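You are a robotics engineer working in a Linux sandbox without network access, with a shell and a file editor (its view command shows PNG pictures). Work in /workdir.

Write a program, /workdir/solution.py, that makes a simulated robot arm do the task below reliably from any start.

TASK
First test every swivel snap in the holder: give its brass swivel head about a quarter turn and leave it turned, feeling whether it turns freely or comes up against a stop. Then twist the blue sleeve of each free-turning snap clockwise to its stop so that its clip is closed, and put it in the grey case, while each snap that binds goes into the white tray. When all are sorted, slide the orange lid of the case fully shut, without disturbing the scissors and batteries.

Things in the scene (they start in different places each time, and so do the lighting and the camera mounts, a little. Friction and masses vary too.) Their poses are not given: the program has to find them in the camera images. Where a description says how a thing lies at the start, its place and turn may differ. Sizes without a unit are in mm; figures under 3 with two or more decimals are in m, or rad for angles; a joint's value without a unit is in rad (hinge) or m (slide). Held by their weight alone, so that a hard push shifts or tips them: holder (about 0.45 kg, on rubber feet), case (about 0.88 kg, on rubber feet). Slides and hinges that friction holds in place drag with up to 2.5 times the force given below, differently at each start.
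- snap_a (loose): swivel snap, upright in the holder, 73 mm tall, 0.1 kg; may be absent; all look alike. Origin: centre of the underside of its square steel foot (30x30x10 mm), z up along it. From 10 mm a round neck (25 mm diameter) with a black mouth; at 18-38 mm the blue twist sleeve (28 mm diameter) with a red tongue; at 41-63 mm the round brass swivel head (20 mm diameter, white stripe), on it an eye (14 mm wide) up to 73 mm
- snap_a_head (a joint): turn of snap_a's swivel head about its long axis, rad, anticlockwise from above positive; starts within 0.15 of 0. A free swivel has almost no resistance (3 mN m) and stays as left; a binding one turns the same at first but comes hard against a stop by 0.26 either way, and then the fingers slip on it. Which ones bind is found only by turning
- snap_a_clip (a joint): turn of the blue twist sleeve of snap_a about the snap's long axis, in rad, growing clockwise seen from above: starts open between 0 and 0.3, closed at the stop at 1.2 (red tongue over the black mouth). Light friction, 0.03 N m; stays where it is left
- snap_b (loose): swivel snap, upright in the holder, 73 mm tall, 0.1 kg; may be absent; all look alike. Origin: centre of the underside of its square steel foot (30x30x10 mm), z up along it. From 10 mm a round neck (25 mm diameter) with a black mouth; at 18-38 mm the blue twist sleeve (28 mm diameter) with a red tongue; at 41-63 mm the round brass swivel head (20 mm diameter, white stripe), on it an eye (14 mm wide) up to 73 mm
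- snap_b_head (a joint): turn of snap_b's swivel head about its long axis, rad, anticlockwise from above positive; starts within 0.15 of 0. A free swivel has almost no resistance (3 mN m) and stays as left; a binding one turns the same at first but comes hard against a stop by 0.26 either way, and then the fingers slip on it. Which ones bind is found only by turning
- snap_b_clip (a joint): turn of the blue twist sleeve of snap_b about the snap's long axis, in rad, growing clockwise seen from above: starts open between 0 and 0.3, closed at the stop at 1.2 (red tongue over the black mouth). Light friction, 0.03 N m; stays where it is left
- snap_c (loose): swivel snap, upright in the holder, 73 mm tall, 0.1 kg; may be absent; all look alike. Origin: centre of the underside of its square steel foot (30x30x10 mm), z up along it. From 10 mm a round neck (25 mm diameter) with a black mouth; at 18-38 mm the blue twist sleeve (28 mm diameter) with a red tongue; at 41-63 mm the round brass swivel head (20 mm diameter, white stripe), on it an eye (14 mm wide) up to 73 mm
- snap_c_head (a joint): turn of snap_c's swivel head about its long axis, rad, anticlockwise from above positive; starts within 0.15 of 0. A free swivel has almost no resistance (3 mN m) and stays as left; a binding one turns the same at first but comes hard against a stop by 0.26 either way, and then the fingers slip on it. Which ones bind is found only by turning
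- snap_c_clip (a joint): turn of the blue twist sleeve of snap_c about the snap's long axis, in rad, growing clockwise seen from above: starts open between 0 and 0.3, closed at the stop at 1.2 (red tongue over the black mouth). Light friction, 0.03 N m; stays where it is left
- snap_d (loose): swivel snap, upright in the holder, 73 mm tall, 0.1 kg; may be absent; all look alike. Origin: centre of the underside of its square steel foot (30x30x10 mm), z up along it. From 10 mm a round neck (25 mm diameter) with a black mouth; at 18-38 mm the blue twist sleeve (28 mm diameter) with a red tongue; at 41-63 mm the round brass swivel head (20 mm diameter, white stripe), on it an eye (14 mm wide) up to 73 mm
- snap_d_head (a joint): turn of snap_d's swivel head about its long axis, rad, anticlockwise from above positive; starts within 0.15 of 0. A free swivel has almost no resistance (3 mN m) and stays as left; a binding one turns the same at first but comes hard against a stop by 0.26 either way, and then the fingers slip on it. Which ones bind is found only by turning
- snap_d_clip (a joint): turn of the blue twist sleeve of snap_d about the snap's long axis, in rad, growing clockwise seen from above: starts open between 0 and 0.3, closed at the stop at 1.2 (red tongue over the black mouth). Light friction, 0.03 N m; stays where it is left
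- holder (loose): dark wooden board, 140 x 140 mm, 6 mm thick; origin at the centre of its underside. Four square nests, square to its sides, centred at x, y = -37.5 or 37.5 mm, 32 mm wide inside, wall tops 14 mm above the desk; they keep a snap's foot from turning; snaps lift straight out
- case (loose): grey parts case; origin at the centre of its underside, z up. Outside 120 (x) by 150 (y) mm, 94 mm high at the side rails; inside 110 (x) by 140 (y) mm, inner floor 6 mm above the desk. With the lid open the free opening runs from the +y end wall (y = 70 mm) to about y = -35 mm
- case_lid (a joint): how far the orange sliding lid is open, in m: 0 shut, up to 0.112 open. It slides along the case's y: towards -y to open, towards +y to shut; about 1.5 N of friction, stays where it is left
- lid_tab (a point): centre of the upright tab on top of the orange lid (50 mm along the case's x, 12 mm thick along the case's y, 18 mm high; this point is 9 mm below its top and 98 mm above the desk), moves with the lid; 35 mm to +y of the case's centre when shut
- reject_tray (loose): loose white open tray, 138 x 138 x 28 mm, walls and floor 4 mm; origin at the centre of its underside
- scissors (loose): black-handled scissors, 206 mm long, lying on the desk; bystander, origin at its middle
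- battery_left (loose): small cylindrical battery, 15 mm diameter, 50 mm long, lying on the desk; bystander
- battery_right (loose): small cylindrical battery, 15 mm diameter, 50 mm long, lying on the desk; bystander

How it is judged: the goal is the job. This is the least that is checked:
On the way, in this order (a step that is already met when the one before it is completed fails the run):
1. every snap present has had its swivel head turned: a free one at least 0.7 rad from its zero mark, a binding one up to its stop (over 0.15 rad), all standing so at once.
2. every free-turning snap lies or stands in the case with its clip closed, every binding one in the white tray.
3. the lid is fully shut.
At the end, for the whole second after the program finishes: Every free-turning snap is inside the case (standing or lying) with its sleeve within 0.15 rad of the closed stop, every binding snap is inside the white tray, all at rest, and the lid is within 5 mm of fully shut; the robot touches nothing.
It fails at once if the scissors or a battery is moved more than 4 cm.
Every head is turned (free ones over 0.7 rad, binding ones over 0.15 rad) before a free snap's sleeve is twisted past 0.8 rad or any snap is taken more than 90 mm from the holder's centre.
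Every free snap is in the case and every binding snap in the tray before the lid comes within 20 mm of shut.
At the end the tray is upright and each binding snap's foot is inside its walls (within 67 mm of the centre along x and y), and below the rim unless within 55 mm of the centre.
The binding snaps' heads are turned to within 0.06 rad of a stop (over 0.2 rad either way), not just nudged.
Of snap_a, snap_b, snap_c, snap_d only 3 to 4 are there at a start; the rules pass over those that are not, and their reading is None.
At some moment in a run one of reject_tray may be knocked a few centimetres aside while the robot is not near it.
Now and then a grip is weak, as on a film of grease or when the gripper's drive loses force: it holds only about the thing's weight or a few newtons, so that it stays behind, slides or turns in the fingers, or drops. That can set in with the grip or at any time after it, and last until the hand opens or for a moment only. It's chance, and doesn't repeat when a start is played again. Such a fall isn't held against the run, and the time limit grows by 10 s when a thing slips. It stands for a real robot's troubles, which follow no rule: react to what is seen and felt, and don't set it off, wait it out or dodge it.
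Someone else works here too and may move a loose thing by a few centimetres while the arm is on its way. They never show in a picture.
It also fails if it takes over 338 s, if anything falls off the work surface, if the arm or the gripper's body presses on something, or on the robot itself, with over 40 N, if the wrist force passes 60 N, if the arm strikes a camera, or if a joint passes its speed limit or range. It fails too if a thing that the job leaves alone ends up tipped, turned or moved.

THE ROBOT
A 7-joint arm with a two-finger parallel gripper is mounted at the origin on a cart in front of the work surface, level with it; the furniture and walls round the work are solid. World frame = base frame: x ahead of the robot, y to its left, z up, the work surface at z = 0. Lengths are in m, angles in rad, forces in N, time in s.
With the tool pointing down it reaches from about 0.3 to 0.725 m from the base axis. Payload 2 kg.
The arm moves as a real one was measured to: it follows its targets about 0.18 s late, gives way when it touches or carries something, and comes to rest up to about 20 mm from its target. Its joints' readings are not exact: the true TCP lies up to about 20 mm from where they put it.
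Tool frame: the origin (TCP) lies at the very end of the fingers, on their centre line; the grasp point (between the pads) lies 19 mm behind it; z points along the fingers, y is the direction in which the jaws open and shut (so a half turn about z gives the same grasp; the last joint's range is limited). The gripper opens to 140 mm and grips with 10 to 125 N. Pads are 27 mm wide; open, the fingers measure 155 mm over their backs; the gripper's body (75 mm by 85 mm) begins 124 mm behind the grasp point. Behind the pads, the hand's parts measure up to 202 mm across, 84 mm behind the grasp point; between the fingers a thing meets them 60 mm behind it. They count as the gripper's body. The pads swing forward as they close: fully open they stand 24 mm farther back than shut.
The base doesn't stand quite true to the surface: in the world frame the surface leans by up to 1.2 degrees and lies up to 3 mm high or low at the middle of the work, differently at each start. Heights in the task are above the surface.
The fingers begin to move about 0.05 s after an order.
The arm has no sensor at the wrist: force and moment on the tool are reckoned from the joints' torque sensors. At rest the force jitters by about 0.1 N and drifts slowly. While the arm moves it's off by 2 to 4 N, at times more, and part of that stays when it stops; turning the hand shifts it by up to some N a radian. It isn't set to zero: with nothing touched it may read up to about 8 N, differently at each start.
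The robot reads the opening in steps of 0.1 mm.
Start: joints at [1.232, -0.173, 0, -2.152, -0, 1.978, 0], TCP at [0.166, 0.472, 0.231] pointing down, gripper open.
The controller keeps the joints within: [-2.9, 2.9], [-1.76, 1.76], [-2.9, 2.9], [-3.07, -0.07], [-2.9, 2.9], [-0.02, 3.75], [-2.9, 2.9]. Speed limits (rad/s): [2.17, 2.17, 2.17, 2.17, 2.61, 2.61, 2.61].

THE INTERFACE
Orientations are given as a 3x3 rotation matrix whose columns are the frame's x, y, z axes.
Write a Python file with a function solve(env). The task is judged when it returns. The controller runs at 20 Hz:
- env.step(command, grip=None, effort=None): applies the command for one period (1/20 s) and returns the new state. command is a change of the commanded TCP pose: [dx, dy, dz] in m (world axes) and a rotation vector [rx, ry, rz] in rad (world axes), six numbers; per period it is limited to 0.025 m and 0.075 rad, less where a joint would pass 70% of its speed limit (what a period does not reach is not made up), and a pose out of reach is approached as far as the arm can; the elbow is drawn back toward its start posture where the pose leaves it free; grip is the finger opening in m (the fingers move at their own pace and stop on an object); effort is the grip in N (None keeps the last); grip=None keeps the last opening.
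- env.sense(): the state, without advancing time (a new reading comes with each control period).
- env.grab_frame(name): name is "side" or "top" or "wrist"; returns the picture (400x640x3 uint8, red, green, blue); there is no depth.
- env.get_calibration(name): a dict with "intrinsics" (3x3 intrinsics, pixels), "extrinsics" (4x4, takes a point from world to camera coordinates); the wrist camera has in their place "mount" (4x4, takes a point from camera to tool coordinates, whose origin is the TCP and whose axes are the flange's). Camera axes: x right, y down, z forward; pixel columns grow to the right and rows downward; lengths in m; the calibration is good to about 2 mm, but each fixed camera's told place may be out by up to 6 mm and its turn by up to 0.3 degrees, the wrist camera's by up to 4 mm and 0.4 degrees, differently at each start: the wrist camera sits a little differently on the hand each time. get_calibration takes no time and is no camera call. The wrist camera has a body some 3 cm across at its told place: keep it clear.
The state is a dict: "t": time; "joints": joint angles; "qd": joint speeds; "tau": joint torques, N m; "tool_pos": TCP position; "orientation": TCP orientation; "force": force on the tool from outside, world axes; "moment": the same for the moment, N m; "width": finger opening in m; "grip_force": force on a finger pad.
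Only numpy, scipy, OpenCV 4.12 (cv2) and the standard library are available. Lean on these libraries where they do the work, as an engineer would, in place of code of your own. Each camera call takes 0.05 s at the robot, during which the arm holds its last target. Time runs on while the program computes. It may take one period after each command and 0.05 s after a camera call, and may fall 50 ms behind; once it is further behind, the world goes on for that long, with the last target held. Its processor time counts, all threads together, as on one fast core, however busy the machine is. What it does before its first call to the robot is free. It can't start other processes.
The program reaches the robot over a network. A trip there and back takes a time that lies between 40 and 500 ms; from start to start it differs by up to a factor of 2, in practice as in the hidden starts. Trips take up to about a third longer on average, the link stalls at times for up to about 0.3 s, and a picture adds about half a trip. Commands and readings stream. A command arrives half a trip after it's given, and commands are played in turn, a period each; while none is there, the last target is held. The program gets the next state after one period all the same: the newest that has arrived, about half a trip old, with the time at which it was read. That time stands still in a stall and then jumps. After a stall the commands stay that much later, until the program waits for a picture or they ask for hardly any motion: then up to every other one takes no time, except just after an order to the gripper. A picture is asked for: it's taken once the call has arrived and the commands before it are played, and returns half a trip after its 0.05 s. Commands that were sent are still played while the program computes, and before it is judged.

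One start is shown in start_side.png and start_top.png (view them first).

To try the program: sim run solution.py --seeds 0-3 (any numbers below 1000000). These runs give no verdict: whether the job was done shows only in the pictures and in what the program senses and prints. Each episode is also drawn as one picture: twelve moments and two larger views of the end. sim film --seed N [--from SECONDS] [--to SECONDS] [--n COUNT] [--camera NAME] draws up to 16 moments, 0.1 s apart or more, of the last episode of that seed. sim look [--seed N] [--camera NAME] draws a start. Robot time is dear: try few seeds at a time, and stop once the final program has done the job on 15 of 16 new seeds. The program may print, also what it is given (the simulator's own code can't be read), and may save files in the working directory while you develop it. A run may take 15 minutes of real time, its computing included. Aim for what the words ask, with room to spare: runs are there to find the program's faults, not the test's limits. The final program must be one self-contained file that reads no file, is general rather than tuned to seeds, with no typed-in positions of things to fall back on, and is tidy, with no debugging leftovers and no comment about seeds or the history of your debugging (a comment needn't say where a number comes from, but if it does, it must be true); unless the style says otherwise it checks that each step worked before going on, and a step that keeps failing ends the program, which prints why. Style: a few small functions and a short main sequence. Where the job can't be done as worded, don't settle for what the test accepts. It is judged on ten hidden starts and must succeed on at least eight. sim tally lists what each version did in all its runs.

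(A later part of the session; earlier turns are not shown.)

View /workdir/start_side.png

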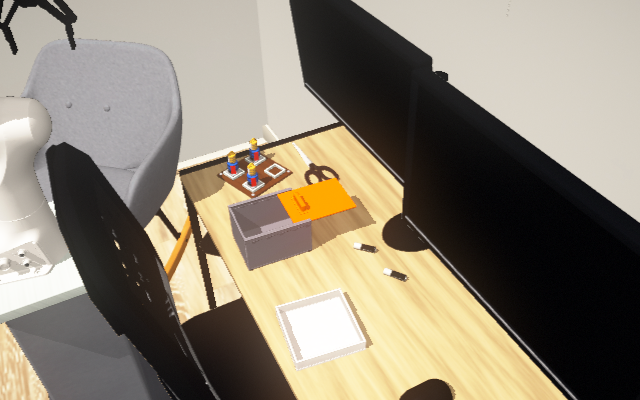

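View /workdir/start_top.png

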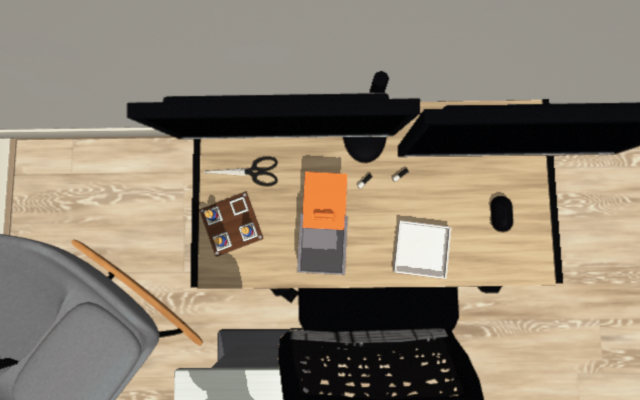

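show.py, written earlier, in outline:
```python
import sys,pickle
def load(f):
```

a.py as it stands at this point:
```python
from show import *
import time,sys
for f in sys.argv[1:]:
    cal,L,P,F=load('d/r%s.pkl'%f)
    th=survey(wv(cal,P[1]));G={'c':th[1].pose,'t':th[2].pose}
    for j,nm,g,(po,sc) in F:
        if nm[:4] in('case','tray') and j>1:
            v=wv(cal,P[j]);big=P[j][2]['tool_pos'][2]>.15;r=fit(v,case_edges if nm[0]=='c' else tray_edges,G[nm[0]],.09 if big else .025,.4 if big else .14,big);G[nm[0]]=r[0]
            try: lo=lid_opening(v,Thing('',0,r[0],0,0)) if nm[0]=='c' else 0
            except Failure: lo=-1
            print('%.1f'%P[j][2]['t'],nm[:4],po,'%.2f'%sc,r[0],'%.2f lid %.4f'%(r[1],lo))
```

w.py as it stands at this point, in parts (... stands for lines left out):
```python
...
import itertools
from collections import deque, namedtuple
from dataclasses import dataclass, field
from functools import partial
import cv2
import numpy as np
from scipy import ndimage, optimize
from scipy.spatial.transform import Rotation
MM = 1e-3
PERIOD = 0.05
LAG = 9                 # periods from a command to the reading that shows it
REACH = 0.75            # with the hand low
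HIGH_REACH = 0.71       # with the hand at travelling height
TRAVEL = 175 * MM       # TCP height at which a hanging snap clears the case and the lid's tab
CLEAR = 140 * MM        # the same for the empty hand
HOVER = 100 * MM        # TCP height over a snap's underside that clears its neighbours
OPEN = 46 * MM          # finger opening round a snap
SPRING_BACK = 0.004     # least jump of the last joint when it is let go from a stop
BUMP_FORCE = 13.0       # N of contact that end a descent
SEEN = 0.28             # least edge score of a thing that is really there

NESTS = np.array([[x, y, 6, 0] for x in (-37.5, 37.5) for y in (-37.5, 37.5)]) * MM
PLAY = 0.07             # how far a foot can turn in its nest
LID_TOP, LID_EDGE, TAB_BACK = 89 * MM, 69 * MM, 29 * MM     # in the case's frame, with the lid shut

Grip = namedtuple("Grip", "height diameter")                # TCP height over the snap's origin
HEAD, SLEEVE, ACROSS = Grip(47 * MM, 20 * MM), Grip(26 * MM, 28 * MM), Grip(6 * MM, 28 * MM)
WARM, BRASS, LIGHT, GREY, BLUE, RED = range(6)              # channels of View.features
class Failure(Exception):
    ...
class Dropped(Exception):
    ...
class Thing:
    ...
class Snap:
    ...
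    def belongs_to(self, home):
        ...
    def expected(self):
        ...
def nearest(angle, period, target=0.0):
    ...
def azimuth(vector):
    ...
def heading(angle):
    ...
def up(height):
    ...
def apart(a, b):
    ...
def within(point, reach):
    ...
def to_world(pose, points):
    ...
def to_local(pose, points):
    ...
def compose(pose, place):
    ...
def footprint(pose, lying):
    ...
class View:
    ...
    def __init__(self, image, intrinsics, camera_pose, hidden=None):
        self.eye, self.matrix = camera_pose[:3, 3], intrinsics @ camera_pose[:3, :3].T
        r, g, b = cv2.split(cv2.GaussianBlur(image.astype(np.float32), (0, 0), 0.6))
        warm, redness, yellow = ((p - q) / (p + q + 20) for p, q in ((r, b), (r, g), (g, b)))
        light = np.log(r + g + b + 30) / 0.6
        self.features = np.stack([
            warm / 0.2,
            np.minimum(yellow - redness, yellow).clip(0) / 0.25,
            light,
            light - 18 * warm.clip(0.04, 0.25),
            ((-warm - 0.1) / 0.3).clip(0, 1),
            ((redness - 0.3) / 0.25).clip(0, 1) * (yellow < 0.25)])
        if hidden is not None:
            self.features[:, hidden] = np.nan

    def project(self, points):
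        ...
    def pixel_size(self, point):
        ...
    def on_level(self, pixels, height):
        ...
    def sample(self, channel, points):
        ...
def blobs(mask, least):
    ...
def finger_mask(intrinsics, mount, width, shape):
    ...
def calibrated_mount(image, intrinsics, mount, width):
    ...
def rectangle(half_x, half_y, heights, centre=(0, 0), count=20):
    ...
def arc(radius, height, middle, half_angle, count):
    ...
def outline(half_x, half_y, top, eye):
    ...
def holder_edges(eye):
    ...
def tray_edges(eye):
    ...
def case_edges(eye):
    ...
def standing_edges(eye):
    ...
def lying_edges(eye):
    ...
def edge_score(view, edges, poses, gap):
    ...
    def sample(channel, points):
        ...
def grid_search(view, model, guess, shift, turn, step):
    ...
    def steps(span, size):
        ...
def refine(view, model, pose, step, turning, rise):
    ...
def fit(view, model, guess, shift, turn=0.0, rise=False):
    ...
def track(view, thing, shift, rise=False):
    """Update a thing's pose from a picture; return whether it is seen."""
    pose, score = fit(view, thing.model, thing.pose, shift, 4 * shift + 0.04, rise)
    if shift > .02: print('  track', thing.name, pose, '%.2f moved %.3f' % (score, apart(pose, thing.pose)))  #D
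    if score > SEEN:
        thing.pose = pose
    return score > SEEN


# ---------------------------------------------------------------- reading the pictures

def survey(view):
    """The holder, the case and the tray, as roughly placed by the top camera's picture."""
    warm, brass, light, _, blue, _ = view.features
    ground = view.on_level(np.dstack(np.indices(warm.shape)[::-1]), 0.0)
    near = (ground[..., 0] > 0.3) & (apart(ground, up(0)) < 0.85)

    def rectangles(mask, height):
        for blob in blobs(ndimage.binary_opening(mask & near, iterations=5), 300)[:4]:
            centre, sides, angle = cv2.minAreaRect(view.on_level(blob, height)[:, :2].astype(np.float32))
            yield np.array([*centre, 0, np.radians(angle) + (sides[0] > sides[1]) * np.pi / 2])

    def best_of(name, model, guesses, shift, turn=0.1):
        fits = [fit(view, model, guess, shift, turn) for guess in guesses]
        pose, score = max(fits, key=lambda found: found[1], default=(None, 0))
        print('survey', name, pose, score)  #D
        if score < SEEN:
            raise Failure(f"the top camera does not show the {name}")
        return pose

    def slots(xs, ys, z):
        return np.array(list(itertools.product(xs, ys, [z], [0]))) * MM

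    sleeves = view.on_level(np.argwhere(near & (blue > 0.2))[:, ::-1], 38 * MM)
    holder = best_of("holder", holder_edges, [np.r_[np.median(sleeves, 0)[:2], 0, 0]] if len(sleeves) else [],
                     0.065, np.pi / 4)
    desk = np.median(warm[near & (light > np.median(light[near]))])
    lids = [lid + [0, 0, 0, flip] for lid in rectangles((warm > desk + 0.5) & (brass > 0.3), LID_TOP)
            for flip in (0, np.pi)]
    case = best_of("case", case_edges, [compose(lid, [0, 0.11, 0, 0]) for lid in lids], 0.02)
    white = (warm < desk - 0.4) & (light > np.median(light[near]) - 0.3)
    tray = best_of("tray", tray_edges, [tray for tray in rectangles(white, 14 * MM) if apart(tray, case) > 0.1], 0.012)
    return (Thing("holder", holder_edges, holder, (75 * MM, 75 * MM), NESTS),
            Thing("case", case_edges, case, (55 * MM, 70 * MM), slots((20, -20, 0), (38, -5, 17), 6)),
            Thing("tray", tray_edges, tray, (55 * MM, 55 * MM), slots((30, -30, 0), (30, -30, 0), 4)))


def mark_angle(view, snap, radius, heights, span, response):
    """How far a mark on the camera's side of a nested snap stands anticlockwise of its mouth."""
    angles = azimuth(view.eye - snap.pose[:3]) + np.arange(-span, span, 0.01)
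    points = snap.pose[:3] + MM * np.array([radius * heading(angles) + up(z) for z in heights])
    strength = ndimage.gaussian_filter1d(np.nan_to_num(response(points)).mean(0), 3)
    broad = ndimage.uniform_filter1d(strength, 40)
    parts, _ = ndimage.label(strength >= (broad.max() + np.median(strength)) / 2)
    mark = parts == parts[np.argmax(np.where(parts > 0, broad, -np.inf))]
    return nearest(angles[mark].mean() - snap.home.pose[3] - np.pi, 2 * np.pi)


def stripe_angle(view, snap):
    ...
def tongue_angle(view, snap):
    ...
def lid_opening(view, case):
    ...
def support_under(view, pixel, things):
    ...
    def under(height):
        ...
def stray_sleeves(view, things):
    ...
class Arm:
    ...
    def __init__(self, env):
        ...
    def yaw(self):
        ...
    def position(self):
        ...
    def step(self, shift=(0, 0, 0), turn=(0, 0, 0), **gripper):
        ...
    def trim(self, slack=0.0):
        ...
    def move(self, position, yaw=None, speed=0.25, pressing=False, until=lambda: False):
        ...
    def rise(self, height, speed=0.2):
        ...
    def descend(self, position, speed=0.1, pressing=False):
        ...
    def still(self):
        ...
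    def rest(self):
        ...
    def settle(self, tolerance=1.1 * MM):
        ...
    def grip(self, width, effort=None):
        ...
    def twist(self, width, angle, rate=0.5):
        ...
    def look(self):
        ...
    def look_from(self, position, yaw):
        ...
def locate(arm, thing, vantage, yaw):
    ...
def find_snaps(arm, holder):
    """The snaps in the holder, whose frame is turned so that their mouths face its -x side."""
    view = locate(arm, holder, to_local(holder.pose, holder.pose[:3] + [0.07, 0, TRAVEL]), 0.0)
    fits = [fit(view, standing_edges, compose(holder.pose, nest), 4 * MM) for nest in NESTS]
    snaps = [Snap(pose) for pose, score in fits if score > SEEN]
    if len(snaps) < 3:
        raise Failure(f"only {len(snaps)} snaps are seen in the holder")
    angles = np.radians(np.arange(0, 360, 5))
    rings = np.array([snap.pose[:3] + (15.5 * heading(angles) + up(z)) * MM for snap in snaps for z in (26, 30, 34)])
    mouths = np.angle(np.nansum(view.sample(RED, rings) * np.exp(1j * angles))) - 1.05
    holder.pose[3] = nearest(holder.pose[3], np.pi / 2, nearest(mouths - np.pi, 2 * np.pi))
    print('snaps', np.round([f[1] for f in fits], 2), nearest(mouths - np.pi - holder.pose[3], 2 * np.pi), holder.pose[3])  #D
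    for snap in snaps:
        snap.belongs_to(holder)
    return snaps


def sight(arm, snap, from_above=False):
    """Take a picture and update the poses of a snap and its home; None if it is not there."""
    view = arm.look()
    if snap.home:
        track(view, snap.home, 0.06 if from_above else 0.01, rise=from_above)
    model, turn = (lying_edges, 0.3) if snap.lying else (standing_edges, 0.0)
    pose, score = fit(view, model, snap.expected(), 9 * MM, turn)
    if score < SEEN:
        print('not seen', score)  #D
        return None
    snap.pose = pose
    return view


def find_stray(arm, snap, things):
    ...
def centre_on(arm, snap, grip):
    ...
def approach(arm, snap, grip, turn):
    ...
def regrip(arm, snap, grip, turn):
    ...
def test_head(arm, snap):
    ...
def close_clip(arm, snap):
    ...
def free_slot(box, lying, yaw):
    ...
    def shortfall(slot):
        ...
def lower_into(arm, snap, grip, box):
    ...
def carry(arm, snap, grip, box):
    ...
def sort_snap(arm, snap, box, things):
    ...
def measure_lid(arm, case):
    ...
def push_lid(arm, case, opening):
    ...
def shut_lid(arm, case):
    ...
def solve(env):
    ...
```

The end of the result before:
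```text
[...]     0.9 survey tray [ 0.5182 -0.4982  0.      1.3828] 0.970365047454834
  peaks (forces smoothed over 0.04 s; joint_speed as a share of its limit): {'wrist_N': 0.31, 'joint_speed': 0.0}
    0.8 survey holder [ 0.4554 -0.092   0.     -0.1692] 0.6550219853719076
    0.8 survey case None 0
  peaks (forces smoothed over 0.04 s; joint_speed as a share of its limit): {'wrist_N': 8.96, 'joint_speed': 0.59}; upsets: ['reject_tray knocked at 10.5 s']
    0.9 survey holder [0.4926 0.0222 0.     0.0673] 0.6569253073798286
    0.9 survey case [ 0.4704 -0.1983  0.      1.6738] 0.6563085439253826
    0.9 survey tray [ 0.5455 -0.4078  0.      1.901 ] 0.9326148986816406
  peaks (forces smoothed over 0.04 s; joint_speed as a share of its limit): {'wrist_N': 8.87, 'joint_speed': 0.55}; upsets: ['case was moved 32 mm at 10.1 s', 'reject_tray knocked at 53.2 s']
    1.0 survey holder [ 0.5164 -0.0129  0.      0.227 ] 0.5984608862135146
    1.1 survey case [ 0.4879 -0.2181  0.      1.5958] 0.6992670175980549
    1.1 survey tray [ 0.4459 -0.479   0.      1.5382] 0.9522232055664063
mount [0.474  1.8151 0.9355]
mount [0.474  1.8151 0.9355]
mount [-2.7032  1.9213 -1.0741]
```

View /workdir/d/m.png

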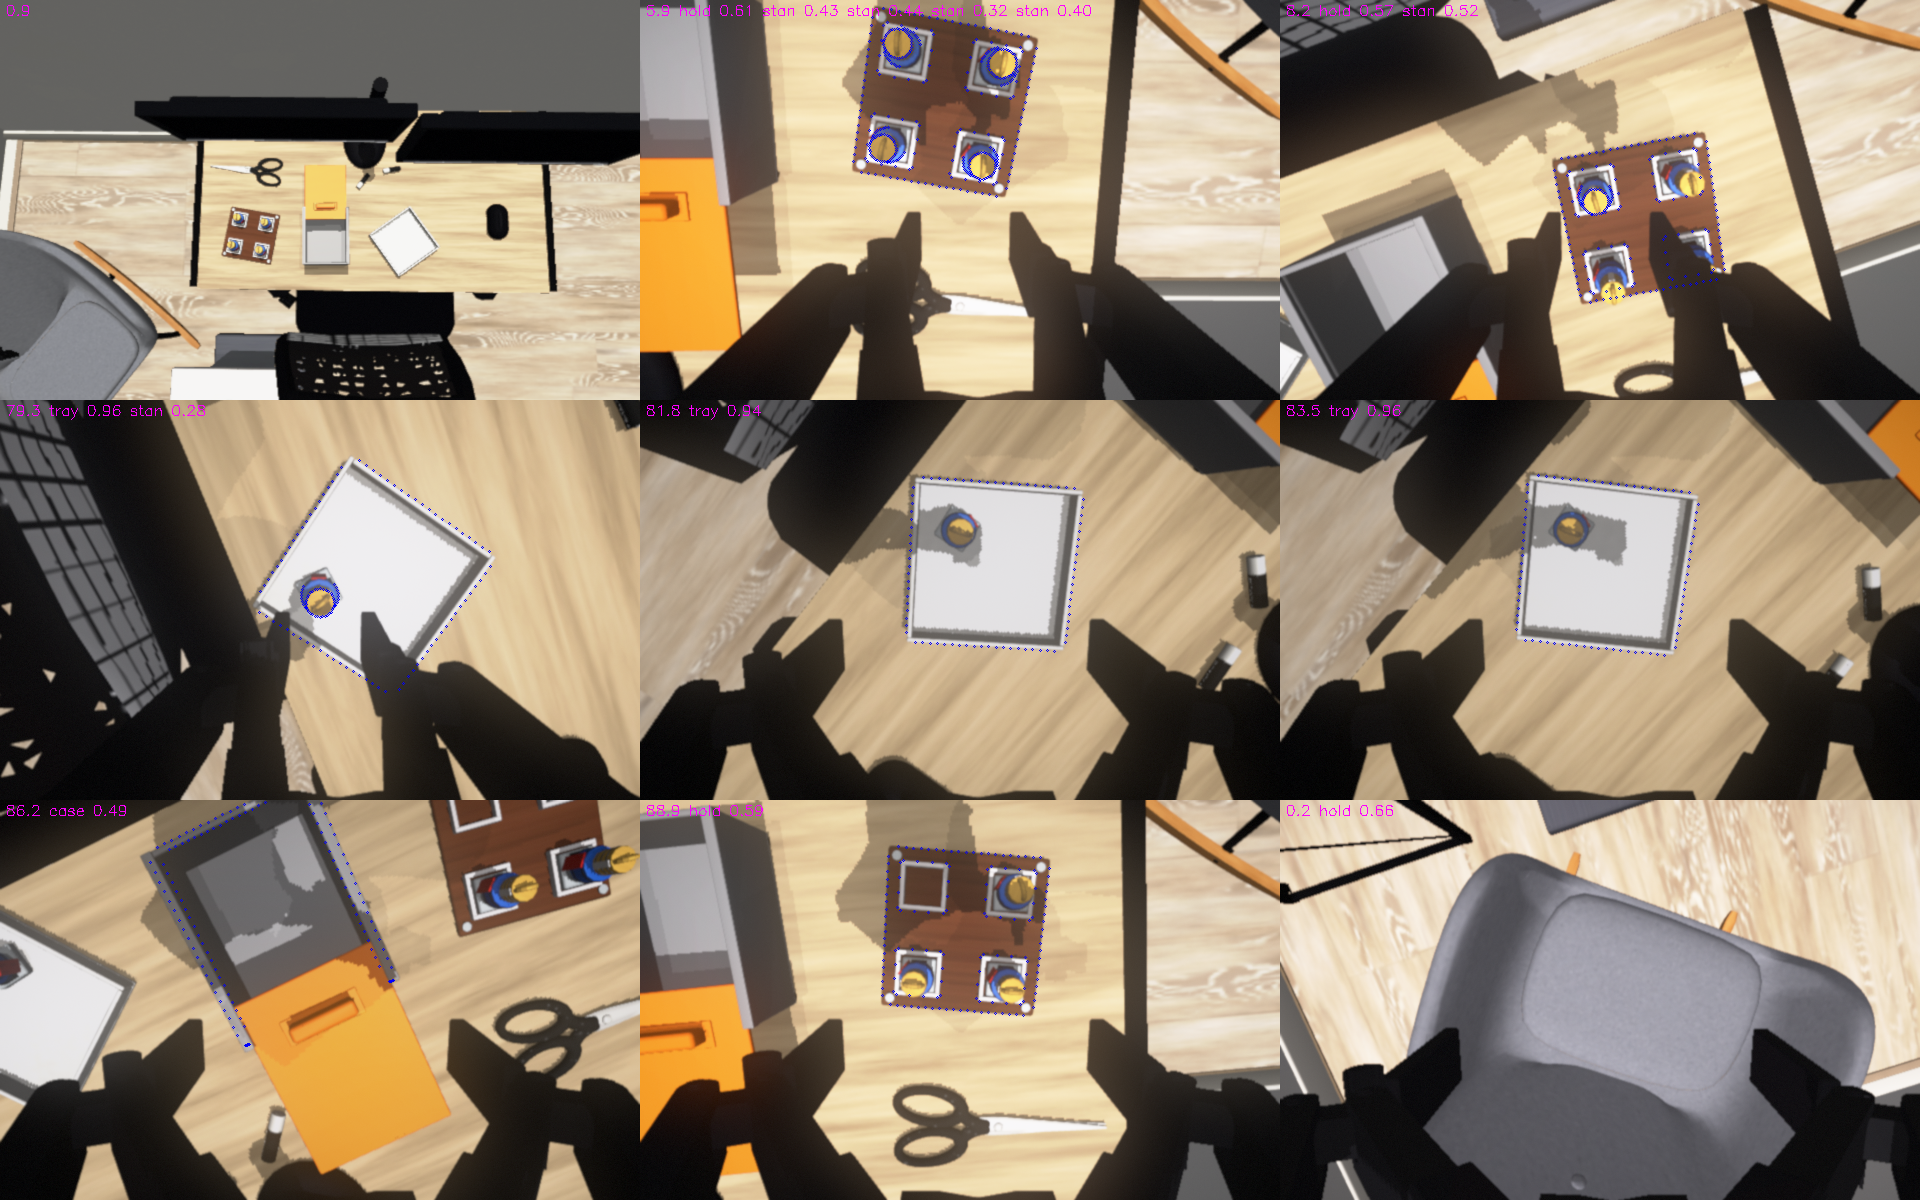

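```bash
cd /workdir; mkdir -p d/top; for s in $(seq 20 59); do f=$(sim look --seed $s --camera top | awk '{print $2}'); mv $f d/top/$s.png; done
cat > a.py <<'E'
from show import *
import glob
for f in sorted(glob.glob('d/r2*.pkl')+glob.glob('d/r18*.pkl')):
    cal,L,P,F=pickle.load(open(f,'rb'));o=[]
    for p in P[0:2]+P[2::9]:
        im=p[1].astype(np.float32);bl=cv2.resize(cv2.GaussianBlur(cv2.resize(im,(40,25),interpolation=cv2.INTER_AREA),(0,0),4),(640,400))
        o.append('%.2f/%d'%(np.percentile(im.mean(2)/bl.mean(2),3),np.percentile(im.mean(2),3)))
    print(f,*o)
cal,L,P,F=pickle.load(open('d/r2021.pkl','rb'))
p=[p for p in P if 81<p[2]['t']<82][0];print(p[1][129,298:340:2].tolist(),p[1][240,180],p[1][390,20])
E
python3 a.py
```

```text
d/r1854.pkl 0.17/10 0.02/2 0.19/15 0.20/13 0.08/5 0.22/16 0.12/7
d/r1855.pkl 0.09/7 0.02/2 0.07/6 0.07/6 0.04/3 0.07/5 0.06/5
d/r1857.pkl 0.09/6 0.21/19 0.08/6 0.09/8 0.07/4 0.06/3 0.09/6
d/r1858.pkl 0.09/6 0.02/2 0.09/8 0.11/8 0.09/6 0.05/4 0.10/7
d/r2019.pkl 0.14/10 0.13/16 0.14/14 0.19/16 0.05/3 0.08/6 0.06/7
d/r2020.pkl 0.14/11
d/r2021.pkl 0.22/12 0.02/2 0.20/14 0.17/16 0.23/19
d/r2023.pkl 0.11/8 0.02/2 0.09/8 0.09/8 0.10/8 0.12/9 0.11/8 0.05/4 0.10/6
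d/r2051.pkl 0.11/9 0.02/2 0.09/8 0.10/9 0.12/10 0.12/9 0.05/4 0.09/8 0.11/7
d/r2062.pkl 0.24/15 0.25/26 0.23/19 0.26/21 0.23/16 0.17/13 0.16/16
[[115, 115, 116], [104, 105, 106], [71, 79, 108], [71, 83, 122], [78, 81, 98], [112, 96, 73], [106, 91, 70], [110, 94, 71], [129, 107, 76], [141, 117, 79], [133, 110, 77], [135, 113, 79], [180, 151, 90], [212, 176, 99], [217, 179, 100], [214, 178, 101], [225, 193, 106], [203, 168, 101], [91, 92, 113], [94, 96, 106], [134, 131, 130]] [54 46 35] [4 3 6]
```

```bash
cd /workdir; python3 - <<'E'
s=open('w.py').read()
s=s.replace("((-warm - 0.1) / 0.3).clip(0, 1),","np.minimum((-warm - 0.08) / 0.16, (b - r - 12) / 12).clip(0, 1),")
s=s.replace("SEEN = 0.28             # least edge score of a thing that is really there","THING_SEEN, SNAP_SEEN = 0.33, 0.22      # least edge scores of what is really there")
for a in ["    if score > SEEN:\n        thing.pose","return score > SEEN","        if score < SEEN:\n            raise Failure(f\"the top"]: 
    assert a in s; s=s.replace(a,a.replace('SEEN','THING_SEEN'))
s=s.replace("if score > SEEN]","if score > SNAP_SEEN]").replace("if score < SEEN:","if score < SNAP_SEEN:")
s=s.replace("rectangles((warm > desk + 0.5) & (brass > 0.3), LID_TOP)\n            for flip","rectangles(warm > desk + 0.4, LID_TOP) for flip").replace("warm, brass, light, _, blue, _ = view.features","warm, light, blue = view.features[[WARM, LIGHT, BLUE]]")
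s=s.replace("[0.07, 0, TRAVEL]","[0.06, 0, TRAVEL]").replace("near & (blue > 0.2)","near & (blue > 0.4)")
open('w.py','w').write(s)
E
grep -n SEEN w.py; cat > a.py <<'E'
from show import *
import show,glob
cal=pickle.load(open('d/r2021.pkl','rb'))[0]['top'];out=[]
for f in sorted(glob.glob('d/top/*.png')):
    im=cv2.imread(f);v=View(im[...,::-1],cal['intrinsics'],np.linalg.inv(cal['extrinsics']));log=[]
    show.print=lambda *a:log.append(a[-1])
    try: th=survey(v)
    except Failure as e: print(f,e);th=[]
    print(f,np.round(log,2),int((v.features[BLUE][140:300,190:560]>.4).sum()),end=' | ')
    for t in th:
        for ch,sg,pt,n in t.model(to_local(t.pose,v.eye))[:1]:
            for u in v.project(to_world(t.pose,pt)): im[int(u[1]+.5),int(u[0]+.5)]=(255,0,255)
    out.append(im[130:310,180:520])
cv2.imwrite('d/m.png',np.vstack([np.hstack(out[i:i+5]) for i in range(0,40,5)]))
show.print=lambda *a:0
for f in ['2021','2062','1854','2019']:
    cal,L,P,F=load('d/r%s.pkl'%f)
    print('\n',f,[(round(sc,2),round(fit(wv(cal,P[j]),standing_edges,g,.009)[1],2)) for j,nm,g,(po,sc) in F if nm[:4]=='stan' and sc<.45])
E
python3 a.py | sed 's/np.float64//g'
```

View /workdir/d/m.png

```text
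29:THING_SEEN, SNAP_SEEN = 0.33, 0.22      # least edge scores of what is really there
323:    if score > THING_SEEN:
325:    return score > THING_SEEN
345:        if score < THING_SEEN:
573:    snaps = [Snap(pose) for pose, score in fits if score > SNAP_SEEN]
593:    if score < SNAP_SEEN:
d/top/20.png [0.61 0.67 0.94] 78 | d/top/21.png [0.47 0.64 0.94] 87 | d/top/22.png [0.68 0.76 0.95] 101 | d/top/23.png [0.66 0.75 0.98] 81 | d/top/24.png [0.66 0.64 0.84] 118 | d/top/25.png [0.55 0.69 0.97] 7 | d/top/26.png [0.61 0.69 0.93] 95 | d/top/27.png [0.66 0.68 0.97] 83 | d/top/28.png [0.66 0.6  0.87] 83 | d/top/29.png [0.57 0.7  0.98] 82 | d/top/30.png [0.57 0.65 0.95] 76 | d/top/31.png [0.67 0.67 0.94] 79 | d/top/32.png [0.68 0.66 0.89] 104 | d/top/33.png [0.67 0.66 0.89] 96 | d/top/34.png [0.58 0.63 0.95] 86 | d/top/35.png [0.55 0.69 0.95] 31 | d/top/36.png [0.61 0.64 0.95] 53 | d/top/37.png [0.63 0.66 0.96] 88 | d/top/38.png [0.62 0.58 0.91] 28 | d/top/39.png [0.68 0.69 0.92] 116 | d/top/40.png [0.59 0.59 0.9 ] 47 | d/top/41.png [0.6  0.61 0.96] 69 | d/top/42.png [0.58 0.63 0.91] 57 | d/top/43.png the top camera does not show the case
d/top/43.png [0.68 0.24] 108 | d/top/44.png [0.64 0.67 0.98] 102 | d/top/45.png [0.68 0.65 0.98] 94 | d/top/46.png [0.66 0.69 0.94] 89 | d/top/47.png [0.66 0.6  0.9 ] 105 | d/top/48.png [0.67 0.66 0.99] 32 | d/top/49.png [0.61 0.69 0.93] 71 | d/top/50.png [0.66 0.69 0.97] 63 | d/top/51.png [0.54 0.69 0.96] 94 | d/top/52.png [0.66 0.7  0.98] 74 | d/top/53.png [0.65 0.63 0.96] 102 | d/top/54.png [0.57 0.66 0.94] 53 | d/top/55.png [0.68 0.58 0.96] 70 | d/top/56.png [0.66 0.68 0.97] 91 | d/top/57.png [0.66 0.66 0.93] 115 | d/top/58.png [0.55 0.66 0.96] 84 | d/top/59.png [0.65 0.64 0.91] 87 | 
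 2021 [((0.43), (0.49)), ((0.44), (0.51)), ((0.32), (0.39)), ((0.4), (0.45)), ((0.43), (0.48)), ((0.43), (0.48)), ((0.45), (0.5)), ((0.44), (0.5)), ((0.34), (0.41)), ((0.36), (0.4)), ((0.43), (0.46)), ((0.45), (0.47)), ((0.28), (0.35))]

 2062 [((0.01), (0.02)), ((0.44), (0.49)), ((0.45), (0.47)), ((0.44), (0.44)), ((0.45), (0.45)), ((0.3), (0.38)), ((0.44), (0.47)), ((0.43), (0.43)), ((0.44), (0.43)), ((0.41), (0.43)), ((0.45), (0.45))]

 1854 [((0.01), (0.05)), ((0.4), (0.44)), ((0.42), (0.47)), ((0.44), (0.48)), ((0.45), (0.48)), ((0.44), (0.46)), ((0.45), (0.47)), ((0.33), (0.39)), ((0.41), (0.43)), ((0.43), (0.44)), ((0.44), (0.45)), ((0.34), (0.4)), ((0.4), (0.42))]

 2019 [((0.0), (0.03))]
```

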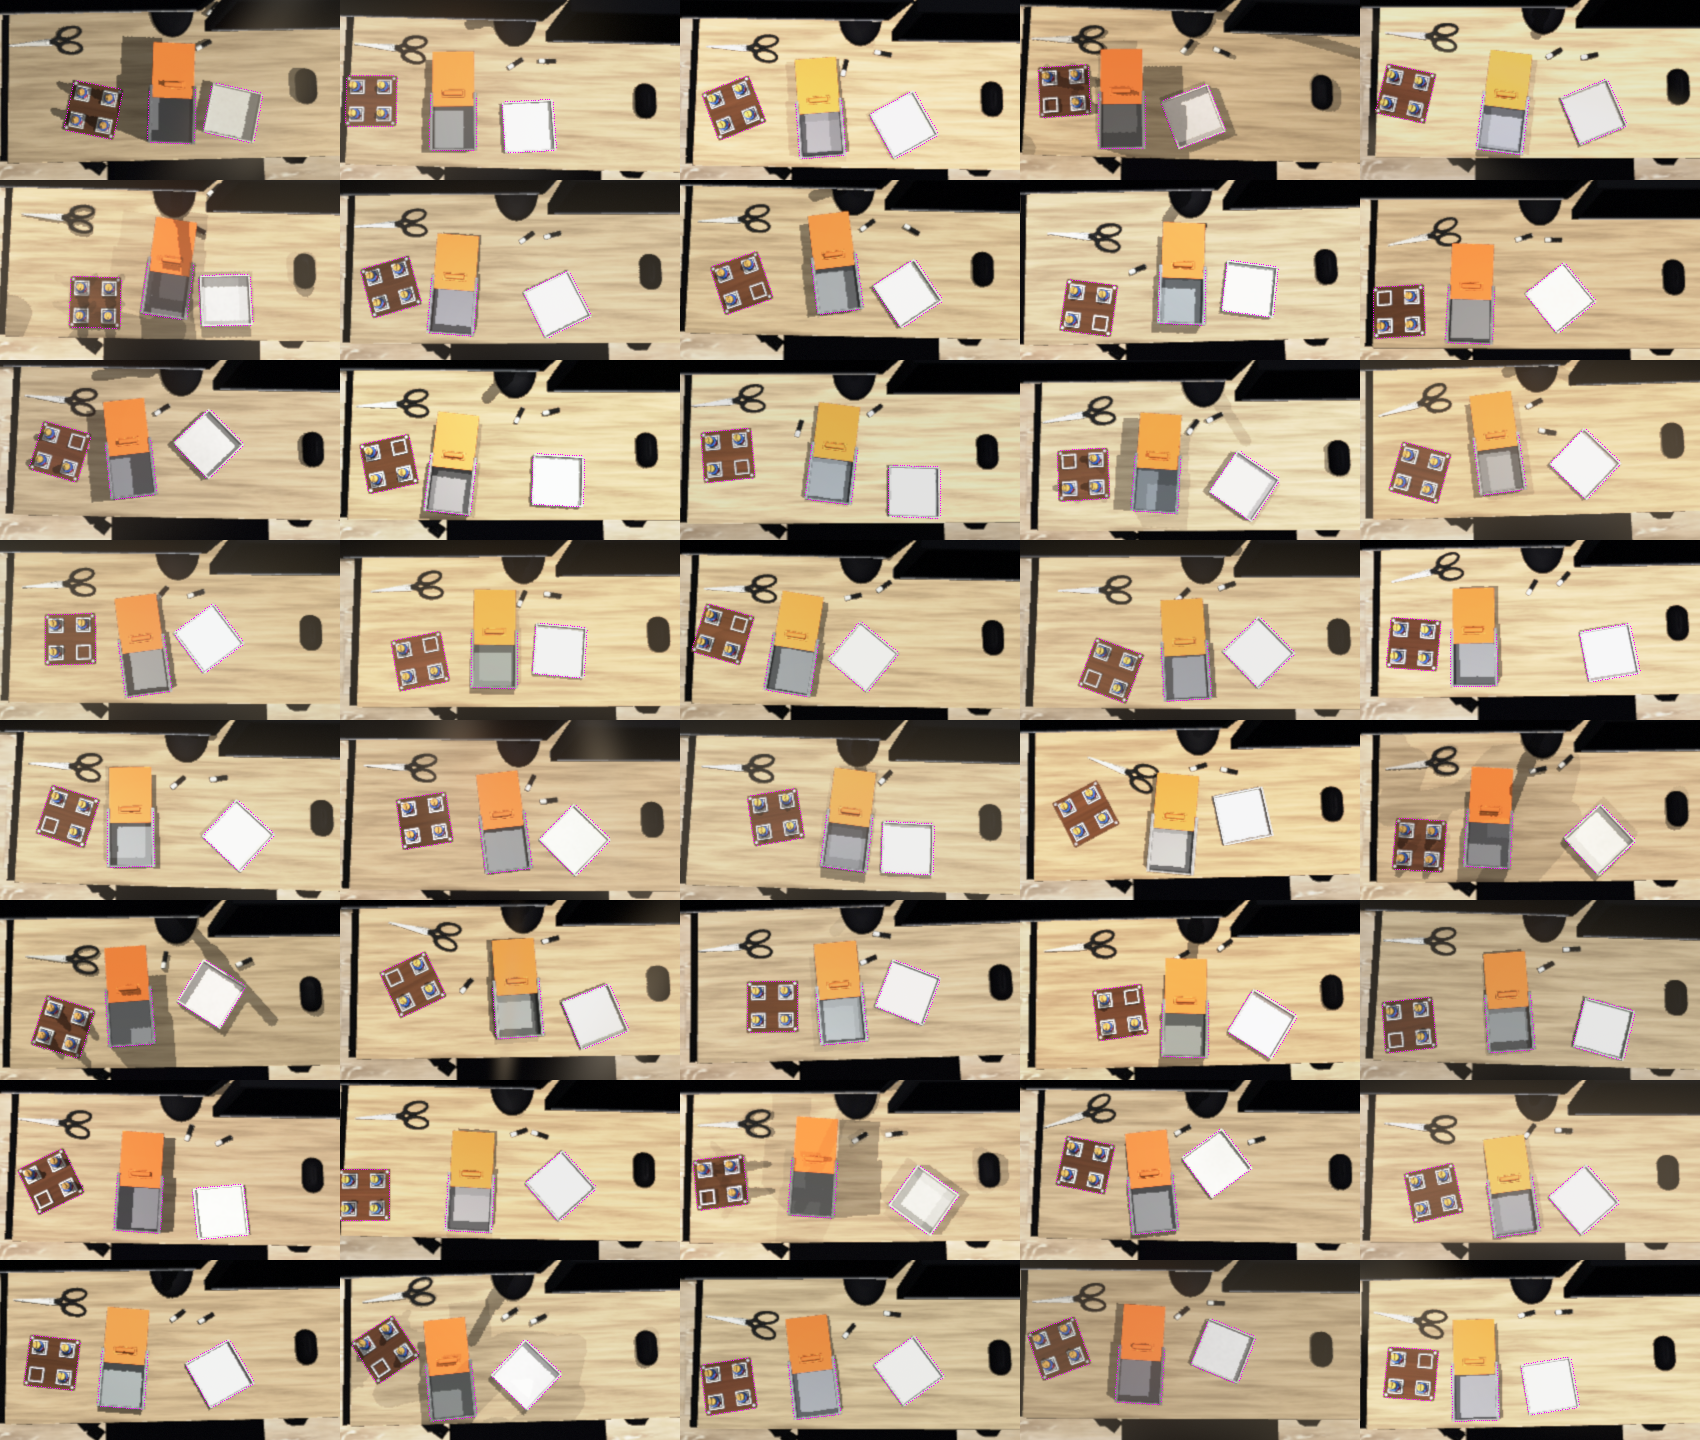

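```bash
cd /workdir; python3 - <<'E'
s=open('w.py').read()
a=s.index('def survey(');b=s.index('def mark_angle')
s=s[:a]+'''def survey(view):
    """The holder, the case and the tray, as roughly placed by the top camera's picture."""
    warm, light = view.features[[WARM, LIGHT]]
    ground = view.on_level(np.dstack(np.indices(warm.shape)[::-1]), 0.0)
    near = (ground[..., 0] > 0.3) & (apart(ground, up(0)) < 0.85)
    desk_light = np.median(light[near])
    desk_warm = np.median(warm[near & (light > desk_light)])

    def rectangles(masks, height, size):
        """Poses, with y along the long side, of the patches of about this size."""
        for mask in masks:
            solid = ndimage.binary_opening(ndimage.binary_fill_holes(mask & near), iterations=3)
            for blob in blobs(solid, 300):
                centre, sides, angle = cv2.minAreaRect(view.on_level(blob, height)[:, :2].astype(np.float32))
                if np.allclose(sorted(sides), np.array(size) * MM, atol=30 * MM):
                    yield np.array([*centre, 0, np.radians(angle) + (sides[0] > sides[1]) * np.pi / 2])

    def best_of(name, model, guesses):
        fits = [fit(view, model, guess, 0.02, 0.15) for guess in guesses]
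        pose, score = max(fits, key=lambda found: found[1], default=(None, 0))
        print('survey', name, pose, [round(float(f[1]), 2) for f in fits])  #D
        if score < THING_SEEN:
            raise Failure(f"the top camera does not show the {name}")
        return pose

    def slots(xs, ys, z):
        return np.array(list(itertools.product(xs, ys, [z], [0]))) * MM

    warmer = [warm > desk_warm + margin for margin in (0.2, 0.35, 0.5, 0.8)]
    whiter = [(warm < desk_warm - margin) & (light > desk_light - 0.8) for margin in (0.3, 0.45, 0.6)]
    holder = best_of("holder", holder_edges, rectangles(warmer, 6 * MM, (140, 140)))
    lids = [lid + [0, 0, 0, flip] for lid in rectangles(warmer, LID_TOP, (110, 144)) for flip in (0, np.pi)]
    case = best_of("case", case_edges, [compose(lid, [0, 0.11, 0, 0]) for lid in lids])
    tray = best_of("tray", tray_edges,
                   [tray for tray in rectangles(whiter, 14 * MM, (138, 138)) if apart(tray, case) > 0.1])
    return (Thing("holder", holder_edges, holder, (75 * MM, 75 * MM), NESTS),
            Thing("case", case_edges, case, (55 * MM, 70 * MM), slots((20, -20, 0), (38, -5, 17), 6)),
            Thing("tray", tray_edges, tray, (55 * MM, 55 * MM), slots((30, -30, 0), (30, -30, 0), 4)))


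'''+s[b:]
s=s.replace('''    view = locate(arm, holder, to_local''','''    view = locate(arm, holder, to_local''')
open('w.py','w').write(s)
s=open('a.py').read()
s=s.replace("print(f,np.round(log,2),int((v.features[BLUE][140:300,190:560]>.4).sum()),end=' | ')","print(f,log)")
s=s[:s.index("show.print=lambda *a:0")]
open('a.py','w').write(s)
E
time python3 a.py
```

```text
d/top/20.png the top camera does not show the holder
d/top/20.png [[0.12, 0.1, 0.12, 0.12]]
d/top/21.png the top camera does not show the holder
d/top/21.png [[0.13, 0.13, 0.13]]
d/top/22.png [[0.68, 0.1, 0.09, 0.1, 0.1, 0.1], [0.76, 0.13, 0.11, 0.09, 0.76, 0.13, 0.76, 0.13], [0.95, 0.95, 0.95]]
d/top/23.png the top camera does not show the holder
d/top/23.png [[0.11, 0.11, 0.11]]
d/top/24.png the top camera does not show the holder
d/top/24.png [[0.14, 0.11, 0.14, 0.09, 0.14]]
d/top/25.png the top camera does not show the holder
d/top/25.png [[0.08, 0.13]]
d/top/26.png the top camera does not show the holder
d/top/26.png [[0.09, 0.12, 0.09, 0.12, 0.12]]
d/top/27.png the top camera does not show the holder
d/top/27.png [[0.15, 0.11, 0.15, 0.11, 0.15]]
d/top/28.png [[0.13, 0.66, 0.13, 0.1, 0.13, 0.1, 0.13], [0.6, 0.22, 0.15, 0.17, 0.6, 0.22, 0.6, 0.22, 0.6, 0.22], [0.87, 0.87]]
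d/top/29.png the top camera does not show the holder
d/top/29.png [[0.14, 0.09, 0.14, 0.14]]
d/top/30.png the top camera does not show the holder
d/top/30.png [[0.13, 0.09, 0.13, 0.09, 0.13]]
d/top/31.png the top camera does not show the holder
d/top/31.png [[0.09, 0.11, 0.09]]
d/top/32.png the top camera does not show the holder
d/top/32.png [[0.13, 0.11, 0.13, 0.08, 0.13, 0.13]]
d/top/33.png [[0.14, 0.66, 0.14, 0.11, 0.14, 0.14], [0.66, 0.16, 0.13, 0.18, 0.66, 0.16, 0.66, 0.16, 0.66, 0.16], [0.89, 0.89]]
d/top/34.png the top camera does not show the holder
d/top/34.png [[0.14, 0.07, 0.14]]
d/top/35.png the top camera does not show the holder
d/top/35.png [[0.13, 0.13]]
d/top/36.png [[0.13, 0.61, 0.13, 0.1, 0.13, 0.13], [0.64, 0.27, 0.12, 0.18, 0.64, 0.27, 0.64, 0.27, 0.64, 0.27], [0.95, 0.95, 0.95]]
d/top/37.png the top camera does not show the holder
d/top/37.png [[0.14, 0.1, 0.14, 0.11, 0.14, 0.09, 0.14]]
d/top/38.png the top camera does not show the holder
d/top/38.png [[0.14, 0.09, 0.14, 0.08, 0.14, 0.09, 0.14]]
d/top/39.png the top camera does not show the holder
d/top/39.png [[0.14, 0.1, 0.14, 0.14]]
d/top/40.png the top camera does not show the holder
d/top/40.png [[0.12, 0.08, 0.12, 0.08, 0.12]]
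d/top/41.png the top camera does not show the holder
d/top/41.png [[0.13, 0.1, 0.13, 0.13]]
d/top/42.png the top camera does not show the holder
d/top/42.png [[0.09, 0.08, 0.09, 0.08, 0.09, 0.09]]
d/top/43.png [[0.14, 0.68, 0.14, 0.1], [0.72, 0.18, 0.72, 0.18], [0.98, 0.98]]
d/top/44.png the top camera does not show the holder
d/top/44.png [[0.13, 0.09, 0.13, 0.09, 0.13]]
d/top/45.png the top camera does not show the holder
d/top/45.png [[0.17, 0.11, 0.17, 0.11, 0.17]]
d/top/46.png the top camera does not show the holder
d/top/46.png [[0.16, 0.11, 0.16, 0.11, 0.16]]
d/top/47.png the top camera does not show the holder
d/top/47.png [[0.14, 0.1, 0.14, 0.1, 0.14, 0.14]]
d/top/48.png the top camera does not show the holder
d/top/48.png [[0.1, 0.11, 0.1]]
d/top/49.png the top camera does not show the holder
d/top/49.png [[0.13, 0.09, 0.13, 0.13]]
d/top/50.png the top camera does not show the holder
d/top/50.png [[0.13, 0.08, 0.13, 0.1, 0.13]]
d/top/51.png [[0.54, 0.12, 0.12, 0.09, 0.12, 0.09, 0.12], [0.15, 0.24, 0.69, 0.17, 0.69, 0.17, 0.69, 0.17, 0.69, 0.17], [0.96, 0.23, 0.96, 0.23, 0.96, 0.23]]
d/top/52.png the top camera does not show the holder
d/top/52.png [[0.14, 0.11, 0.14, 0.12, 0.14]]
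d/top/53.png the top camera does not show the holder
d/top/53.png [[0.13, 0.09, 0.13, 0.13]]
d/top/54.png the top camera does not show the holder
d/top/54.png [[0.09, 0.07, 0.09, 0.09, 0.09]]
d/top/55.png the top camera does not show the holder
d/top/55.png [[0.11, 0.1, 0.12, 0.09, 0.12]]
d/top/56.png the top camera does not show the holder
d/top/56.png [[0.14, 0.1, 0.14, 0.1, 0.14]]
d/top/57.png the top camera does not show the holder
d/top/57.png [[0.14, 0.1, 0.14, 0.1, 0.14, 0.14]]
d/top/58.png the top camera does not show the holder
d/top/58.png [[0.16, 0.08, 0.16, 0.08, 0.16]]
d/top/59.png [[0.12, 0.65, 0.12, 0.1, 0.12, 0.09, 0.12], [0.64, 0.14, 0.14, 0.17, 0.63, 0.14, 0.63, 0.14, 0.63, 0.14], [0.91, 0.91, 0.91]]

real	0m12.642s
user	0m13.189s
sys	0m0.290s
```

```bash
cd /workdir; python3 - <<'E'
s=open('w.py').read()
s=s.replace("solid = ndimage.binary_opening(ndimage.binary_fill_holes(mask & near), iterations=3)\n            for blob in blobs(solid, 300):","""solid = ndimage.binary_fill_holes(ndimage.binary_closing(mask & near, np.ones((7, 7))))
            for blob in blobs(ndimage.binary_opening(solid, iterations=3), 300):""")
s=s.replace("for margin in (0.2, 0.35, 0.5, 0.8)]","for margin in (0.25, 0.4, 0.6, 0.9)]")
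open('w.py','w').write(s)
E
time python3 a.py
```

```text
d/top/20.png [[0.61, 0.12, 0.12, 0.61, 0.12, 0.61, 0.12], [0.17, 0.17, 0.67, 0.17, 0.67, 0.2, 0.19, 0.17, 0.67, 0.18, 0.18, 0.17, 0.67, 0.18], [0.94]]
d/top/21.png [[0.13, 0.47, 0.13, 0.13], [0.64, 0.24, 0.16, 0.16, 0.64, 0.24, 0.11, 0.14, 0.64, 0.24], [0.94, 0.94]]
d/top/22.png [[0.1, 0.68, 0.68, 0.1, 0.68, 0.1, 0.1, 0.09], [0.13, 0.13, 0.13, 0.16, 0.76, 0.13, 0.13, 0.16, 0.76, 0.13, 0.76, 0.13, 0.11, 0.11], [0.95, 0.95, 0.95]]
d/top/23.png [[0.66, 0.11, 0.11, 0.66, 0.11, 0.66, 0.11], [0.15, 0.18, 0.75, 0.13, 0.75, 0.13, 0.15, 0.18, 0.75, 0.12, 0.13, 0.18, 0.75, 0.13, 0.14, 0.18], [0.98, 0.98]]
d/top/24.png [[0.66, 0.14, 0.66, 0.14, 0.66, 0.14, 0.14, 0.66], [0.26, 0.17, 0.64, 0.16, 0.22, 0.17, 0.64, 0.16, 0.64, 0.16, 0.26, 0.17], [0.84, 0.84]]
d/top/25.png [[0.54, 0.55, 0.13], [0.13, 0.17, 0.69, 0.13, 0.17, 0.15, 0.69, 0.31], [0.97, 0.97]]
d/top/26.png [[0.61, 0.12, 0.12, 0.61, 0.12, 0.61, 0.12], [0.1, 0.27, 0.69, 0.19, 0.69, 0.2, 0.13, 0.13, 0.69, 0.2, 0.13, 0.13, 0.69, 0.2], [0.93, 0.93]]
d/top/27.png [[0.66, 0.15, 0.66, 0.15, 0.15, 0.66], [0.14, 0.2, 0.68, 0.07, 0.17, 0.25, 0.68, 0.07, 0.68, 0.07, 0.17, 0.25], [0.97, 0.97]]
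d/top/28.png [[0.66, 0.13, 0.13, 0.66, 0.13, 0.66, 0.13, 0.66], [0.15, 0.17, 0.6, 0.22, 0.6, 0.22, 0.21, 0.17, 0.6, 0.22, 0.17, 0.17, 0.6, 0.22, 0.21, 0.17], [0.87, 0.87]]
d/top/29.png [[0.14, 0.57, 0.14, 0.57, 0.14, 0.09], [0.7, 0.15, 0.18, 0.17, 0.7, 0.15, 0.18, 0.17, 0.7, 0.15, 0.1, 0.09], [0.98, 0.98, 0.98]]
d/top/30.png [[0.13, 0.57, 0.13, 0.57, 0.13], [0.65, 0.25, 0.16, 0.12, 0.65, 0.25, 0.13, 0.15, 0.65, 0.25, 0.1, 0.11], [0.95, 0.95]]
d/top/31.png [[0.67, 0.09, 0.09, 0.67, 0.09, 0.67], [0.14, 0.15, 0.67, 0.16, 0.67, 0.16, 0.14, 0.15, 0.67, 0.16, 0.14, 0.15], [0.94, 0.94]]
d/top/32.png [[0.68, 0.13, 0.13, 0.68, 0.13, 0.68, 0.13, 0.68], [0.15, 0.16, 0.66, 0.16, 0.66, 0.16, 0.15, 0.16, 0.66, 0.16, 0.15, 0.16, 0.66, 0.16, 0.15, 0.16], [0.89, 0.89]]
d/top/33.png [[0.67, 0.14, 0.14, 0.66, 0.14, 0.66, 0.14, 0.1], [0.16, 0.14, 0.66, 0.16, 0.66, 0.16, 0.16, 0.13, 0.66, 0.16, 0.13, 0.16, 0.66, 0.16, 0.12, 0.12], [0.89, 0.89]]
d/top/34.png [[0.58, 0.14, 0.58, 0.14], [0.17, 0.19, 0.63, 0.05, 0.17, 0.19, 0.63, 0.05], [0.95, 0.95]]
d/top/35.png [[0.13, 0.55, 0.13, 0.55, 0.13], [0.69, 0.23, 0.15, 0.15, 0.69, 0.23, 0.15, 0.15, 0.69, 0.23], [0.95, 0.95]]
d/top/36.png [[0.61, 0.13, 0.13, 0.61, 0.13, 0.61, 0.13], [0.15, 0.14, 0.64, 0.27, 0.64, 0.27, 0.15, 0.14, 0.64, 0.27, 0.15, 0.14, 0.64, 0.27], [0.95, 0.95, 0.95]]
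d/top/37.png [[0.63, 0.14, 0.63, 0.14, 0.63, 0.14, 0.14], [0.18, 0.18, 0.66, 0.13, 0.19, 0.18, 0.66, 0.13, 0.19, 0.18, 0.66, 0.14, 0.66, 0.13, 0.12, 0.12], [0.96, 0.96, 0.96]]
d/top/38.png [[0.62, 0.14, 0.62, 0.14, 0.14, 0.62, 0.14], [0.17, 0.16, 0.58, 0.25, 0.21, 0.17, 0.58, 0.25, 0.58, 0.25, 0.21, 0.16, 0.58, 0.25], [0.91, 0.91, 0.91]]
d/top/39.png [[0.68, 0.14, 0.14, 0.1, 0.14, 0.1], [0.12, 0.15, 0.14, 0.14, 0.69, 0.09, 0.69, 0.12, 0.12, 0.11, 0.69, 0.09, 0.11, 0.11], [0.92, 0.92]]
d/top/40.png [[0.59, 0.12, 0.12, 0.59, 0.12], [0.15, 0.18, 0.59, 0.24, 0.59, 0.23, 0.15, 0.18, 0.59, 0.24, 0.1, 0.1], [0.9, 0.9]]
d/top/41.png [[0.13, 0.6, 0.13, 0.6, 0.13], [0.61, 0.22, 0.2, 0.14, 0.61, 0.24, 0.2, 0.14, 0.61, 0.24], [0.96, 0.96, 0.96]]
d/top/42.png [[0.58, 0.09, 0.58, 0.09, 0.58, 0.09], [0.63, 0.08, 0.15, 0.15, 0.63, 0.28, 0.15, 0.15, 0.63, 0.28, 0.15, 0.15, 0.63, 0.28], [0.91, 0.91, 0.91]]
d/top/43.png [[0.68, 0.14, 0.68, 0.14], [0.14, 0.15, 0.72, 0.18, 0.1, 0.14, 0.72, 0.18], [0.98, 0.98]]
d/top/44.png [[0.13, 0.64, 0.13, 0.64, 0.13, 0.1], [0.67, 0.13, 0.15, 0.12, 0.67, 0.13, 0.15, 0.12, 0.67, 0.13, 0.1, 0.11], [0.98, 0.98]]
d/top/45.png [[0.68, 0.17, 0.68, 0.17, 0.68, 0.17, 0.17, 0.08], [0.65, 0.03, 0.15, 0.15, 0.65, 0.04, 0.12, 0.18, 0.65, 0.04, 0.65, 0.04, 0.12, 0.12], [0.98, 0.98]]
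d/top/46.png [[0.66, 0.16, 0.66, 0.16, 0.16, 0.66, 0.16, 0.66], [0.22, 0.15, 0.69, 0.21, 0.16, 0.17, 0.69, 0.2, 0.69, 0.2, 0.16, 0.17, 0.69, 0.2, 0.16, 0.17], [0.94, 0.94, 0.94]]
d/top/47.png [[0.66, 0.14, 0.14, 0.66, 0.14, 0.66, 0.14], [0.17, 0.16, 0.6, 0.14, 0.6, 0.14, 0.15, 0.14, 0.6, 0.14, 0.15, 0.14, 0.6, 0.14, 0.1, 0.13], [0.9, 0.9]]
d/top/48.png [[0.67, 0.1, 0.1, 0.67, 0.1, 0.67], [0.16, 0.15, 0.66, 0.17, 0.66, 0.17, 0.13, 0.16, 0.66, 0.16, 0.13, 0.14], [0.99, 0.99, 0.99]]
d/top/49.png [[0.61, 0.13, 0.61, 0.13, 0.61, 0.13], [0.16, 0.21, 0.69, 0.22, 0.69, 0.22, 0.16, 0.21, 0.69, 0.22, 0.15, 0.15, 0.69, 0.22], [0.93, 0.93]]
d/top/50.png [[0.66, 0.13, 0.13, 0.66, 0.13, 0.66], [0.14, 0.15, 0.69, 0.14, 0.69, 0.14, 0.15, 0.15, 0.69, 0.14, 0.15, 0.15], [0.97, 0.97, 0.97]]
d/top/51.png [[0.54, 0.12, 0.12, 0.54, 0.12, 0.54, 0.12, 0.09], [0.19, 0.19, 0.69, 0.17, 0.69, 0.17, 0.19, 0.19, 0.69, 0.17, 0.19, 0.19, 0.69, 0.17, 0.2, 0.11], [0.96, 0.96, 0.96]]
d/top/52.png [[0.66, 0.14, 0.14, 0.66, 0.14, 0.66], [0.17, 0.33, 0.7, 0.07, 0.7, 0.07, 0.17, 0.33, 0.7, 0.07, 0.17, 0.33], [0.98, 0.98]]
d/top/53.png [[0.13, 0.65, 0.13, 0.65, 0.13], [0.63, 0.15, 0.19, 0.14, 0.63, 0.15, 0.13, 0.19, 0.63, 0.15, 0.11, 0.12], [0.96, 0.96]]
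d/top/54.png [[0.57, 0.09, 0.09, 0.57, 0.09, 0.57, 0.09], [0.14, 0.13, 0.66, 0.25, 0.66, 0.25, 0.21, 0.12, 0.66, 0.25, 0.21, 0.12, 0.66, 0.25], [0.94, 0.94, 0.94]]
d/top/55.png [[0.12, 0.68, 0.12, 0.68, 0.11, 0.68], [0.58, 0.18, 0.16, 0.2, 0.58, 0.18, 0.16, 0.2, 0.58, 0.18, 0.17, 0.21], [0.96, 0.96]]
d/top/56.png [[0.66, 0.14, 0.14, 0.66, 0.14, 0.66], [0.17, 0.12, 0.68, 0.12, 0.68, 0.12, 0.18, 0.12, 0.68, 0.12, 0.13, 0.12], [0.97, 0.97]]
d/top/57.png [[0.66, 0.14, 0.14, 0.66, 0.14, 0.66, 0.14, 0.1], [0.14, 0.24, 0.66, 0.13, 0.66, 0.14, 0.14, 0.24, 0.66, 0.14, 0.14, 0.24, 0.66, 0.14, 0.11, 0.11], [0.93, 0.93]]
d/top/58.png [[0.55, 0.16, 0.55, 0.16, 0.08, 0.16], [0.13, 0.14, 0.66, 0.24, 0.13, 0.15, 0.66, 0.24, 0.09, 0.11, 0.66, 0.24], [0.96, 0.96]]
d/top/59.png [[0.65, 0.12, 0.65, 0.12, 0.12, 0.65, 0.12], [0.14, 0.17, 0.63, 0.14, 0.13, 0.17, 0.64, 0.14, 0.64, 0.14, 0.14, 0.17, 0.64, 0.14, 0.12, 0.13], [0.91, 0.91, 0.91]]

real	0m33.801s
user	0m34.423s
sys	0m0.480s
```

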